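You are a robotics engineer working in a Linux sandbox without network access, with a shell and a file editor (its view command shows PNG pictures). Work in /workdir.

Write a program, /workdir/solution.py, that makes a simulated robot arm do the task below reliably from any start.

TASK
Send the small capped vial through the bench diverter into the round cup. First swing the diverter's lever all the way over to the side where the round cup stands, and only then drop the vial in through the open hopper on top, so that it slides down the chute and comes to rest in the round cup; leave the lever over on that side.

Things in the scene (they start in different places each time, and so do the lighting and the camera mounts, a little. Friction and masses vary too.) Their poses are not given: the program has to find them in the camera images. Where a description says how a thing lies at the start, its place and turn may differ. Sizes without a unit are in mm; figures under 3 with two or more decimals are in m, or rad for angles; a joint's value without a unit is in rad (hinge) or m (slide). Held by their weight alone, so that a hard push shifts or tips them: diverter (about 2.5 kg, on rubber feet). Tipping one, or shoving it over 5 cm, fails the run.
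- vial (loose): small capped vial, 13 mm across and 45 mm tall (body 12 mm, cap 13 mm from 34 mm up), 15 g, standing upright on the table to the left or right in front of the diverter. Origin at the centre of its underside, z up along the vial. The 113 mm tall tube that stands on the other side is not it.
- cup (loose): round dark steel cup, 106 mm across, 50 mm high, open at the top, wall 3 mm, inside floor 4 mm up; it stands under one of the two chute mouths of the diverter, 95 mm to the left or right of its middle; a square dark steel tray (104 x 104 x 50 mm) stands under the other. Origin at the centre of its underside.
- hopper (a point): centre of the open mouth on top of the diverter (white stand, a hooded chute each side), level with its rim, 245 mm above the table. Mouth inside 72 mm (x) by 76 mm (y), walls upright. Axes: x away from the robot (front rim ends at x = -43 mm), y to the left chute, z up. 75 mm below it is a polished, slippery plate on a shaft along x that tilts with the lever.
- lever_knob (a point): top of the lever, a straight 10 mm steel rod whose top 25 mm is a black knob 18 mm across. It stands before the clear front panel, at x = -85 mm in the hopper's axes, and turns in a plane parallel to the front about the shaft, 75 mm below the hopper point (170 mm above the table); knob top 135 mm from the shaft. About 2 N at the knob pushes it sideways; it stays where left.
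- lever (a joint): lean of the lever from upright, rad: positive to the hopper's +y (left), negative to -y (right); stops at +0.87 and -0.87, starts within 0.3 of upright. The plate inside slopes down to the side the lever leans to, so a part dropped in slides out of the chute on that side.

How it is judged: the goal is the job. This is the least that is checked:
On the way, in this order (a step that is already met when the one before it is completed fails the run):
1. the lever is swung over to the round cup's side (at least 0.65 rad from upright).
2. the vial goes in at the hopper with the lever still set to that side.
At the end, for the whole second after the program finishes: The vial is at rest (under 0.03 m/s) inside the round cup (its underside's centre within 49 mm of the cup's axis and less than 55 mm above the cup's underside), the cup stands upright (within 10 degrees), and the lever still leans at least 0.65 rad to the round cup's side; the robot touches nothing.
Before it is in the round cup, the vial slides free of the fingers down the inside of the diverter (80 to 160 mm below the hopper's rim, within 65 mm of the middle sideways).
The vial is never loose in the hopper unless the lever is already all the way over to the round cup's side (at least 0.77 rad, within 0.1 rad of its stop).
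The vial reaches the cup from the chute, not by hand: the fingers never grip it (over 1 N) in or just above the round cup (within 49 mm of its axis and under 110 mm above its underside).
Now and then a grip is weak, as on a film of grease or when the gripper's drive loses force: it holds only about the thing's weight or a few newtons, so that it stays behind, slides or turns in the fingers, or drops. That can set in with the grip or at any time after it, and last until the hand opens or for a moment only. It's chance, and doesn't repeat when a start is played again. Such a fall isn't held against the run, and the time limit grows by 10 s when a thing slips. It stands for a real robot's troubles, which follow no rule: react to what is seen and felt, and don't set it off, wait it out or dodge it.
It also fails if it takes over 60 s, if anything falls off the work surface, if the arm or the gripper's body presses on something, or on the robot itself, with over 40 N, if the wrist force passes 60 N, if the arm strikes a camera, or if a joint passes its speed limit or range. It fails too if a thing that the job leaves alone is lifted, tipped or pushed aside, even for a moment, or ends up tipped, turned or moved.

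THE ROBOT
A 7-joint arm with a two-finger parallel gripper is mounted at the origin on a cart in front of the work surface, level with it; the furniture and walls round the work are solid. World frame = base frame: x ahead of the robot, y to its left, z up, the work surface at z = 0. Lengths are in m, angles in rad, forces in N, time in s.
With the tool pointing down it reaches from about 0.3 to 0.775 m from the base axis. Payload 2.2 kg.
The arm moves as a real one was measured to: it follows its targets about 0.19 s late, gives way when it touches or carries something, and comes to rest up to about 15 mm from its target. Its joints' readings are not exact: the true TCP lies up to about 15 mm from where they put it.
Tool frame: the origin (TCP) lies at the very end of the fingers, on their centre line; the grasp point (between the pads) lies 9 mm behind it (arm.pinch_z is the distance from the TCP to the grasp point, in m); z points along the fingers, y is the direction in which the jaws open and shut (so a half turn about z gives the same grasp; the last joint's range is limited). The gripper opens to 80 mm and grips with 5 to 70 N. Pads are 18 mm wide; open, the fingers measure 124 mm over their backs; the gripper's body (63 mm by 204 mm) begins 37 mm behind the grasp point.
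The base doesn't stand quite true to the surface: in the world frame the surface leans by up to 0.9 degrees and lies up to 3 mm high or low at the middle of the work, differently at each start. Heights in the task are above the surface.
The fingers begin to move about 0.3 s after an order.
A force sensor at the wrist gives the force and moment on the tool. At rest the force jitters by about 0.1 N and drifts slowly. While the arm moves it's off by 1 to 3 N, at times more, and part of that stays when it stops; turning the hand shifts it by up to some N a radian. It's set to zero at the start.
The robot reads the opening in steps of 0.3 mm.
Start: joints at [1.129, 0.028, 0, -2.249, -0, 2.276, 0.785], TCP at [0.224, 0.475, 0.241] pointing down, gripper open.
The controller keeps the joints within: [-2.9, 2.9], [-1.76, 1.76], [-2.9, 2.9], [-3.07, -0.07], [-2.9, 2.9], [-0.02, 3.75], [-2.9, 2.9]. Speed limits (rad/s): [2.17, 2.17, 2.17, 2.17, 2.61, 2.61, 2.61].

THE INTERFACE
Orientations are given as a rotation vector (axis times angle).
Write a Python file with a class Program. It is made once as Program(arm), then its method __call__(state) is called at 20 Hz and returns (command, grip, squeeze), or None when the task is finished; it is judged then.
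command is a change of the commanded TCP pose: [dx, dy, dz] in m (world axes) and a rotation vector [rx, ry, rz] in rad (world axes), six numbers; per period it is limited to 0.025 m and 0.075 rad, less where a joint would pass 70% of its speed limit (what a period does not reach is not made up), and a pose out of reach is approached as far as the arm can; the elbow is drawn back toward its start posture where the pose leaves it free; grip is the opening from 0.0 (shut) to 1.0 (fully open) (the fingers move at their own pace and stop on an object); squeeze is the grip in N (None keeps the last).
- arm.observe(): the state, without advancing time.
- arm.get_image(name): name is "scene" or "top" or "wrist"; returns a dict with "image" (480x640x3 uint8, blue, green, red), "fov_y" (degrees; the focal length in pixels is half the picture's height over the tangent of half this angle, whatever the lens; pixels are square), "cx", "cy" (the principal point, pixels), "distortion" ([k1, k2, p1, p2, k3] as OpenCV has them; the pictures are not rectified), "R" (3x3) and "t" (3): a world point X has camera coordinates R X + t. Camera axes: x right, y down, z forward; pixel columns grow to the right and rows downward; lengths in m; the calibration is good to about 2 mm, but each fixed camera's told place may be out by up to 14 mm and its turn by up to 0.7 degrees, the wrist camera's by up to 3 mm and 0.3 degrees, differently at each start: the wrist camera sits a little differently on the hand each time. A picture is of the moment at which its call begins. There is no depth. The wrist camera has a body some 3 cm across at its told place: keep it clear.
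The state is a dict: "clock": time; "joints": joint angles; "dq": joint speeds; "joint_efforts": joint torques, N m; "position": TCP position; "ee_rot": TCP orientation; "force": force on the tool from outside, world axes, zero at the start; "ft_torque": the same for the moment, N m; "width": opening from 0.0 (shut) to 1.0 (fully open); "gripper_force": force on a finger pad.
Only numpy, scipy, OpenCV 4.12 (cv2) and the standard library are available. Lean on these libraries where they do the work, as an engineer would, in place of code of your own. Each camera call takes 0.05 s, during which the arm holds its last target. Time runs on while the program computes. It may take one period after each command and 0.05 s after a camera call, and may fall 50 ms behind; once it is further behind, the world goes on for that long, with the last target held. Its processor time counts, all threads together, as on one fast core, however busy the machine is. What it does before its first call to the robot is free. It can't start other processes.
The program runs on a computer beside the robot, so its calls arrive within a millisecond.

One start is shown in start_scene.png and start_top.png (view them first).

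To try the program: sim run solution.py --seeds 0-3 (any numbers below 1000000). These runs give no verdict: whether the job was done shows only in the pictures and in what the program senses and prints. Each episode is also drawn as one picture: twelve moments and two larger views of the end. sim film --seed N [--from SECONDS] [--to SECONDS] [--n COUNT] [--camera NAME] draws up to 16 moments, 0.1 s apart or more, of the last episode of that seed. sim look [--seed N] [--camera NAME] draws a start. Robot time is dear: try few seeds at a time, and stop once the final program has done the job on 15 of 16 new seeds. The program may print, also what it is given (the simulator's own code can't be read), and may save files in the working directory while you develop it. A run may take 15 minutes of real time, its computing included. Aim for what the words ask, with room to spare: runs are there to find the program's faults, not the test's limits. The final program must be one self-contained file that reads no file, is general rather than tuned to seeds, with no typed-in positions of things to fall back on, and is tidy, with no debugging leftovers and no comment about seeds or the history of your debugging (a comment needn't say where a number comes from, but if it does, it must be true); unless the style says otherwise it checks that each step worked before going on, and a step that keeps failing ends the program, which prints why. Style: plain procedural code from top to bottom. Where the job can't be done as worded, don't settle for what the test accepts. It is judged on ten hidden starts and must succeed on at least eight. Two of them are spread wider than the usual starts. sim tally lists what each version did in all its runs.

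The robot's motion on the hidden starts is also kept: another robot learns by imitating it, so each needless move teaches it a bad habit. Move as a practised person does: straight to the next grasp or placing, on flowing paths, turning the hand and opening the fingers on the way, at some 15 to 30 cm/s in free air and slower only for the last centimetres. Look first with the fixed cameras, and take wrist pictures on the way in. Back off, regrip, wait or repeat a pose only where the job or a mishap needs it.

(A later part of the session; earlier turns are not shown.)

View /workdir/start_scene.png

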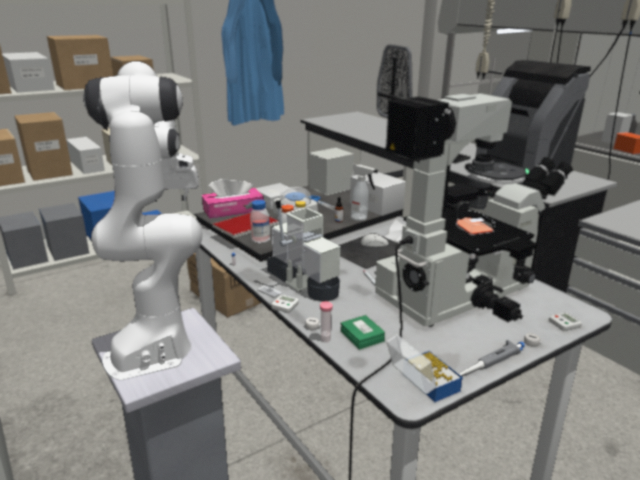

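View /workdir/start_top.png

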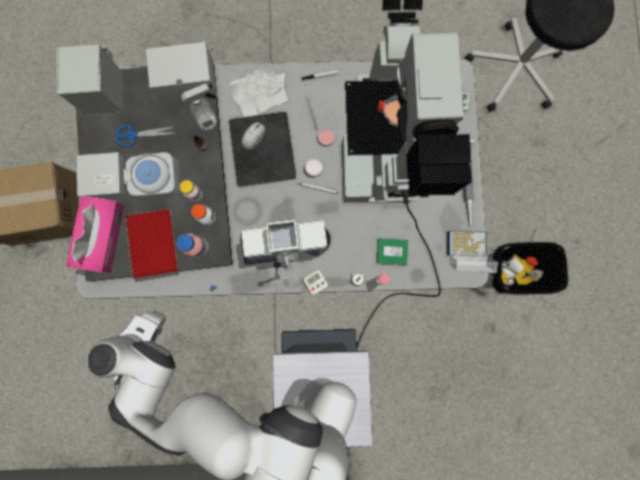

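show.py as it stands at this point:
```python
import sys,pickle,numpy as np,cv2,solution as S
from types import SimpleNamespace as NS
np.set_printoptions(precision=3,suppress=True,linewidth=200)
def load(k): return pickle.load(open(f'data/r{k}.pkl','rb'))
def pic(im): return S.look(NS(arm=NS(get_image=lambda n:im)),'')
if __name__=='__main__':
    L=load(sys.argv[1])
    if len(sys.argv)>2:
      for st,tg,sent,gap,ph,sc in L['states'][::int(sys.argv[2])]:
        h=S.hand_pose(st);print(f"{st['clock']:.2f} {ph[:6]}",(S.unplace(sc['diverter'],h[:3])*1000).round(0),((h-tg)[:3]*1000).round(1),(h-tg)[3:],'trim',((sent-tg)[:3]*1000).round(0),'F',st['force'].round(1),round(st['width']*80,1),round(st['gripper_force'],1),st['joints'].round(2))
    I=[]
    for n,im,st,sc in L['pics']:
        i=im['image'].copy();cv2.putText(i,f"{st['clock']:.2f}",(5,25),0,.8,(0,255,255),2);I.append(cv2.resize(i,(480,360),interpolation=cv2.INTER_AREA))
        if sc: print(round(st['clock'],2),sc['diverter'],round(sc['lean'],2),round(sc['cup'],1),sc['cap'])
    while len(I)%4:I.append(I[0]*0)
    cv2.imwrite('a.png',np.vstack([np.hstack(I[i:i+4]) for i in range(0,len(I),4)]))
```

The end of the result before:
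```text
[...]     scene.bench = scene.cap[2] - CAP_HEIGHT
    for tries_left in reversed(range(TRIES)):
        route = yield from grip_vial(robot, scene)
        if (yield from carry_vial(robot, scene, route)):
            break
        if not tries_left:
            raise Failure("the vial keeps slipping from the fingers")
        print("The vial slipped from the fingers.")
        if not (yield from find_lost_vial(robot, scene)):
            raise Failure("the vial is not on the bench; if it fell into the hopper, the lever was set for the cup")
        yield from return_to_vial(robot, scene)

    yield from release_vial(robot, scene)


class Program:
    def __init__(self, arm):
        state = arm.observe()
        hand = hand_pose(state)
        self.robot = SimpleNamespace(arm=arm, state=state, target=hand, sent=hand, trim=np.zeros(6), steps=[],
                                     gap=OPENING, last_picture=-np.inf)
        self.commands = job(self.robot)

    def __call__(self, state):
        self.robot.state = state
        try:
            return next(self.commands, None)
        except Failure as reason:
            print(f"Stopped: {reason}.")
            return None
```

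```bash
cd /workdir && ls tops | head -3; ls tops | wc -l; cat addtop.py; cat fake.py; python3 -c "
import cv2,pickle,numpy as np,glob
print(glob.glob('tops/*500*'))
"
```

View /workdir/start_top.png

View /workdir/start_scene.png

```text
100.png
101.png
102.png
127
from show import *
import subprocess,shutil
Sc=pickle.load(open('data/scenes.pkl','rb'));d=pickle.load(open('data/start0.pkl','rb'))
for k in sys.argv[1:]:
    f=subprocess.run(['sim','look','--seed',k,'--camera','top'],capture_output=True,text=True).stdout.split()[-1];shutil.copy(f,f'tops/{k}.png')
    c=dict(d['top']);c['image']=cv2.imread(f);Sc[int(k)]=S.survey(NS(arm=NS(get_image=lambda n:c)))
pickle.dump(Sc,open('data/scenes.pkl','wb'))
"""offline dry run of the motion plans with an emulated controller (no vision)"""
import sys,copy,pickle,numpy as np,solution as S,time
from itertools import product
from kin import fk,Q0; from emu import tick,jac
from types import SimpleNamespace as NS
from scipy.spatial.transform import Rotation as Ro
np.set_printoptions(precision=3,suppress=True,linewidth=220)
SC=pickle.load(open('data/scenes.pkl','rb'))
def layout(seed):
    if seed in SC: sc=copy.deepcopy(SC[seed]);sc.closely_seen=True;return sc
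    g=np.random.default_rng(seed)
    while 1:
        d=np.array([g.uniform(.49,.65),g.uniform(-.04,.13),.245,0,0,g.uniform(-.2,.2)])
        s=g.choice([1,-1]);cap=np.array([g.uniform(.375,.51),s*g.uniform(.08,.36+.1*(s>0)),.0395]);l=S.unplace(d,cap)
        if np.hypot(max(-l[0]-.052,0),max(abs(l[1])-.147,0))>.032 and l[0]<-.055 and abs(l[1])>.08 and not(cap[0]>.42 and cap[1]>.26) and not (cap[0]>.41 and cap[1]<-.17) and cap[1]*s>.08+.09*(s>0): break
    return NS(diverter=d,lean=g.uniform(-.3,.3),cup=g.choice([1.,-1.]),cap=cap,vial_axis=S.UP,glassware=[(.51,.39,.195,.038),(.39,-s*g.uniform(.2,.3),.113,.02)],closely_seen=True,lean_limit=.4,on_bench=True)
BODY=np.vstack([list(product((-.0315,0,.0315),np.linspace(-.102,.102,21),(-.046,-.06,-.078,-.095,-.11))),[(*(.048*d),z) for d in [np.array([np.cos(a),np.sin(a)]) for a in np.arange(32)*np.pi/16] for z in np.arange(-.3,-.11,.008)],list(product((.0585,.075,.0905),(-.014,0,.018),(-.107,-.09,-.075))),list(product((-.025,0,.025),(.05,.07,.09),(-.135,-.147,-.16)))])
HUB=np.array([(.05*c,y,.05*s_) for c,s_ in S.RING for y in np.linspace(-.05,.125,18)])
def gap(sc,P):
    l=S.unplace(sc.diverter,P);G=[]
    for lo,hi in S.DIVERTER_BOXES:
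        b=np.maximum(lo-l,l-hi);G.append((np.linalg.norm(np.maximum(b,0),axis=-1)+np.minimum(b.max(-1),0)).min())
    rod=np.array([0,np.sin(sc.lean),np.cos(sc.lean)]);G.append(np.linalg.norm(l-S.SHAFT-np.clip((l-S.SHAFT)@rod,0,.131)[:,None]*rod,axis=1).min()-.009)
    for x,y,h,r in sc.glassware:G.append(np.maximum(np.hypot(P[:,0]-x,P[:,1]-y)-r,P[:,2]-h).min())
    if sc.cap[1]<0:
        for lo,hi in(((.45,-.31,0),(.525,-.22,.04)),((.645,-.35,0),(.9,-.07,.3))):G.append(S.box_gap(P,np.array(lo),np.array(hi)).min() if S.box_gap(sc.cap*[1,1,0],np.array(lo),np.array(hi))>.035 else 1)
    return min(G)*1e3
def run(seed,verbose=False):
    sc=layout(seed);d=sc.diverter;msg=[];S.print=msg.append
    T=fk(Q0);st=dict(clock=0.,position=T[:3,3],ee_rot=Ro.from_matrix(T[:3,:3]).as_rotvec(),force=np.zeros(3),width=1.,gripper_force=0.,joints=Q0)
    S.survey=lambda r:sc;S.look=lambda r,c:NS(eye=np.zeros(3),blue=np.zeros(1));S.update_diverter=lambda *a:True;S.cup_evidence=lambda *a:0;S.measure_lean=lambda *a:(sc.lean,2);S.cap_outline=lambda *a:None;S.silhouette=lambda *a:np.zeros(1,bool)
    P=S.Program(NS(observe=lambda:st));r=P.robot;q=Q0.copy();Q=[];DQ=[];R=dict(vial=99,hub=99,body=99,finger=99,trim=0,cpu=0);gr=None;tp={};tv=9
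    while 1:
        t0=time.process_time();c=P(dict(st));R['cpu']=max(R['cpu'],time.process_time()-t0)
        if c is None:break
        ph=P.commands.gi_yieldfrom.__name__;tp.setdefault(ph,st['clock'])
        q1=tick(q,c[0],lam=.01,k=.6);DQ.append(q1-q);q=q1;st['clock']+=.05
        m=Q0+S.step_response(np.arange(len(DQ),0,-1)*.05)@np.array(DQ);Q.append(m);T,Ts=fk(m,True);st.update(position=T[:3,3],ee_rot=Ro.from_matrix(T[:3,:3]).as_rotvec(),joints=m)
        w=max(c[1],.16 if ph in('grip_vial','carry_vial') else 0);st['width']+=np.clip(w-st['width'],-.06,.06);st['gripper_force']=.8*(st['width']<.17)
        R['trim']=max(R['trim'],abs(r.trim[:3]).max()*1e3);g=[99,99,99]
        if ph!='swing_lever':
            w=st['width']*.04;F=np.array([(x,s*(w+y*(.0145+.0075*min(z/.03,1))),-z) for x in(-.01,0,.01) for s in(1,-1) for y in(0,.5,1) for z in np.linspace(0,.046,8)])
            if ph=='leave_lever_for_vial' and 'p0' not in tp: tp['p0']=T[:3,3]
            g=[gap(sc,HUB@Ts[4][:3,:3].T+Ts[4][:3,3]),gap(sc,BODY@T[:3,:3].T+T[:3,3]),99]
            if np.linalg.norm(T[:3,3]-tp['p0'])>.025 and np.linalg.norm(T[:2,3]-d[:2])>.03: g[2]=gap(sc,F@T[:3,:3].T+T[:3,3])
            if ph=='leave_lever_for_vial' and st['width']>.4:
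                Pw=F@T[:3,:3].T+T[:3,3];R['vial']=min(R.get('vial',99),1e3*S.cylinder_gap(np.linalg.norm(Pw[:,:2]-sc.cap[:2],axis=1)-.0065,Pw[:,2]-sc.cap[2]-.0055).min())
            for k,v in zip(('hub','body','finger'),g):R[k]=min(R[k],v)
            if ph=='grip_vial': gr=r.target[3:6]
        if verbose and len(Q)%2==0: print(f"{st['clock']:.2f}",ph[:5],S.unplace(d,T[:3,3]),S.hand_pose(st)[3:],m.round(2),np.round(g),(r.trim[:3]*1e3).round())
    Q=np.array(Q);R.update(t=st['clock'],q4=Q[:,3].min(),q6=Q[:,5].max(),q5=abs(Q[:,4]).max(),q7=abs(Q[:,6]).max(),dq=abs(np.diff(Q,axis=0)).max()*20,done=float(ph=='release_vial' and not msg))
    return R,(seed,sc.cap[:2],S.unplace(d,sc.cap)[:2],S.cup_side(sc),gr,msg)
if __name__=='__main__':
    from multiprocessing import Pool
    if len(sys.argv)==2: print(run(int(sys.argv[1]),True));sys.exit()
    R=Pool(4).map(run,range(int(sys.argv[1]),int(sys.argv[2])),1)
    if len(sys.argv)>3:
        for r,i in R:
            if i[4] is None or abs(i[4][2])>.01 or abs(i[4][0])>1.2 or i[4][1]>.2: print(*i,{k:round(float(v),2) for k,v in r.items() if k in('hub','body','finger','t','q5','q7','dq','trim')})
    for k,sg in dict(t=-1,q4=1,q6=-1,q7=-1,q5=-1,dq=-1,trim=-1,cpu=-1,done=1,hub=1,body=1,finger=1,vial=1).items():
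        v=np.array([r[0][k] for r in R]);print(k,np.percentile(v,[0,5,50,95,100]).round(2))
        for i in np.argsort(sg*v)[:6 if k in('q5','hub','done','body','finger','t','vial') else 2]:
            if k!='done' or v[i]<1:print('    ',v[i].round(2),*R[i][1])
['tops/500.png']
```

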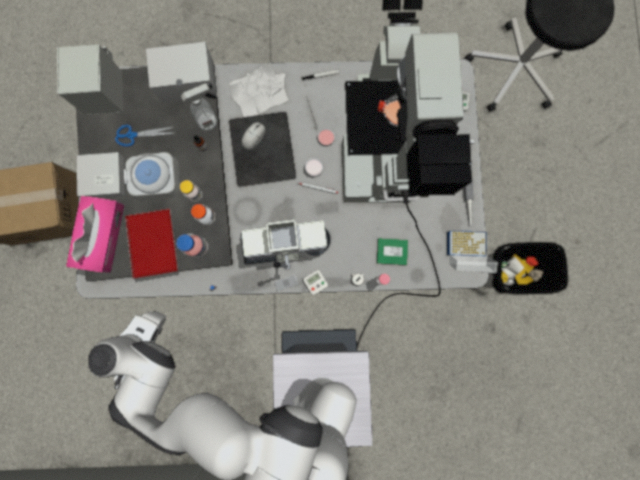

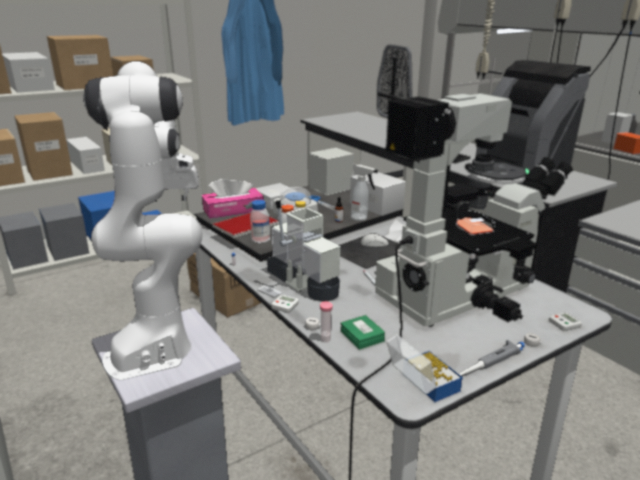

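```bash
cd /workdir && cat > t24.py <<'E'
from show import *
import glob
d=pickle.load(open('data/start0.pkl','rb'));Sc=pickle.load(open('data/scenes.pkl','rb'))
tiles=[];out=[]
for f in sorted(glob.glob('tops/*.png')):
    k=int(f[5:-4]);c=dict(d['top']);c['image']=cv2.imread(f);pic=S.look(NS(arm=NS(get_image=lambda n:c)),'top')
    b,g,r=cv2.split(pic.colour/np.median(pic.colour[::8,::8],axis=(0,1)).astype(np.float32))
    yel=(np.minimum(g,r)-b)/(g+b+.15)
    m=cv2.blur(yel,(7,7))>.05
    n,l,st,ce=cv2.connectedComponentsWithStats(m.astype(np.uint8))
    c=[(int(st[i,4]),int(st[i,2]),int(st[i,3]),S.unproject(pic,ce[i],.06)[:2].round(3),round(float(yel[l==i].mean()),2)) for i in range(1,n) if 90<st[i,4]<900]
    if len(sys.argv)>1 and k%10==9:print(k,*c)
    t=[x for x in c if -.56<x[3][1]<-.36 and .4<x[3][0]<.6];out+=[(k,len(t),*(t[0][:3] if t else (0,0,0)),t[0][4] if t else 0,*(t[0][3] if t else (0,0)))]
    if len(tiles)<24 and (k%6==1 or k==500): tiles.append(cv2.resize(pic.image[200:300,360:520],None,fx=2,fy=2,interpolation=cv2.INTER_CUBIC))
o=np.array(out);print(np.percentile(o,[0,2,50,98,100],axis=0).round(3));print(o[o[:,1]!=1])
cv2.imwrite('a.png',np.vstack([np.hstack(tiles[i:i+4]) for i in range(0,20,4)]))
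E
python3 t24.py 1
```

View /workdir/a.png

```text
109 (217, 22, 20, array([ 0.949, -0.255]), 0.08) (268, 19, 18, array([0.715, 0.444]), 0.26) (232, 18, 17, array([0.63 , 0.407]), 0.2) (373, 26, 20, array([ 0.483, -0.473]), 0.09) (731, 29, 37, array([ 0.388, -0.661]), 0.24) (135, 11, 15, array([ 0.368, -0.59 ]), 0.2)
119 (201, 21, 18, array([ 0.972, -0.208]), 0.07) (250, 18, 18, array([0.709, 0.469]), 0.23) (211, 17, 16, array([0.627, 0.428]), 0.17) (369, 25, 20, array([ 0.52 , -0.445]), 0.09) (699, 28, 37, array([ 0.434, -0.641]), 0.24) (142, 12, 15, array([ 0.412, -0.571]), 0.2)
129 (212, 21, 20, array([ 0.951, -0.253]), 0.08) (265, 18, 18, array([0.728, 0.452]), 0.26) (230, 17, 17, array([0.642, 0.416]), 0.2) (348, 24, 21, array([ 0.486, -0.459]), 0.09) (719, 28, 38, array([ 0.394, -0.643]), 0.25) (133, 12, 14, array([ 0.373, -0.573]), 0.2)
139 (186, 20, 18, array([ 0.936, -0.262]), 0.07) (254, 18, 18, array([0.715, 0.432]), 0.24) (206, 16, 16, array([0.631, 0.397]), 0.17) (365, 24, 20, array([ 0.479, -0.47 ]), 0.09) (726, 28, 38, array([ 0.39 , -0.666]), 0.24) (140, 12, 15, array([ 0.37 , -0.593]), 0.21)
149 (230, 22, 20, array([ 0.954, -0.248]), 0.08) (265, 19, 18, array([0.729, 0.444]), 0.26) (220, 17, 17, array([0.644, 0.407]), 0.2) (333, 23, 20, array([ 0.492, -0.46 ]), 0.09) (732, 28, 38, array([ 0.402, -0.656]), 0.24) (154, 13, 16, array([ 0.381, -0.585]), 0.2)
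159 (133, 13, 17, array([ 0.956, -0.249]), 0.07) (251, 18, 17, array([0.699, 0.43 ]), 0.26) (204, 16, 16, array([0.618, 0.391]), 0.2) (248, 22, 17, array([ 0.511, -0.476]), 0.08) (728, 29, 38, array([ 0.423, -0.682]), 0.24) (144, 13, 15, array([ 0.4  , -0.611]), 0.2)
169 (414, 25, 26, array([ 0.983, -0.255]), 0.1) (325, 21, 20, array([0.74 , 0.446]), 0.23) (273, 18, 19, array([0.656, 0.407]), 0.17) (431, 26, 22, array([ 0.516, -0.477]), 0.09) (175, 13, 17, array([ 0.402, -0.605]), 0.19)
179 (208, 20, 19, array([ 0.987, -0.214]), 0.08) (254, 18, 18, array([0.731, 0.456]), 0.25) (221, 17, 17, array([0.649, 0.417]), 0.19) (350, 24, 19, array([ 0.536, -0.448]), 0.09) (681, 27, 36, array([ 0.446, -0.648]), 0.24) (143, 12, 15, array([ 0.423, -0.578]), 0.2)
189 (207, 21, 18, array([ 0.983, -0.26 ]), 0.07) (259, 18, 18, array([0.734, 0.426]), 0.26) (216, 17, 16, array([0.651, 0.388]), 0.2) (339, 25, 19, array([ 0.526, -0.482]), 0.09) (737, 30, 37, array([ 0.438, -0.676]), 0.24) (133, 12, 14, array([ 0.415, -0.605]), 0.21)
199 (185, 20, 18, array([ 0.986, -0.241]), 0.07) (256, 18, 18, array([0.744, 0.468]), 0.23) (203, 16, 16, array([0.658, 0.428]), 0.15) (421, 27, 21, array([ 0.523, -0.457]), 0.1) (607, 24, 35, array([ 0.432, -0.643]), 0.18) (116, 11, 13, array([ 0.413, -0.575]), 0.15)
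209 (147, 14, 17, array([ 0.948, -0.261]), 0.07) (260, 18, 18, array([0.697, 0.435]), 0.25) (213, 16, 16, array([0.614, 0.396]), 0.18) (363, 26, 19, array([ 0.49 , -0.486]), 0.09) (706, 28, 37, array([ 0.398, -0.684]), 0.22) (136, 12, 14, array([ 0.376, -0.613]), 0.18)
219 (353, 23, 24, array([ 0.972, -0.226]), 0.1) (296, 20, 19, array([0.733, 0.463]), 0.25) (243, 17, 18, array([0.649, 0.422]), 0.18) (369, 25, 20, array([ 0.524, -0.442]), 0.09) (699, 29, 36, array([ 0.439, -0.629]), 0.18) (139, 11, 15, array([ 0.419, -0.56 ]), 0.16)
[[ 24.      1.    200.     20.     17.      0.07    0.474  -0.494]
 [101.52    1.    263.08   22.     18.      0.08    0.48   -0.488]
 [162.      1.    368.     25.     20.      0.09    0.511  -0.461]
 [500.48    1.48  426.84   27.     22.      0.11    0.537  -0.435]
 [503.      2.    434.     28.     22.      0.11    0.541  -0.432]]
[[130.      2.    346.     24.     19.      0.09    0.541  -0.439]
 [172.      2.    323.     24.     19.      0.09    0.526  -0.436]
 [402.      2.    358.     25.     20.      0.09    0.514  -0.442]]
```

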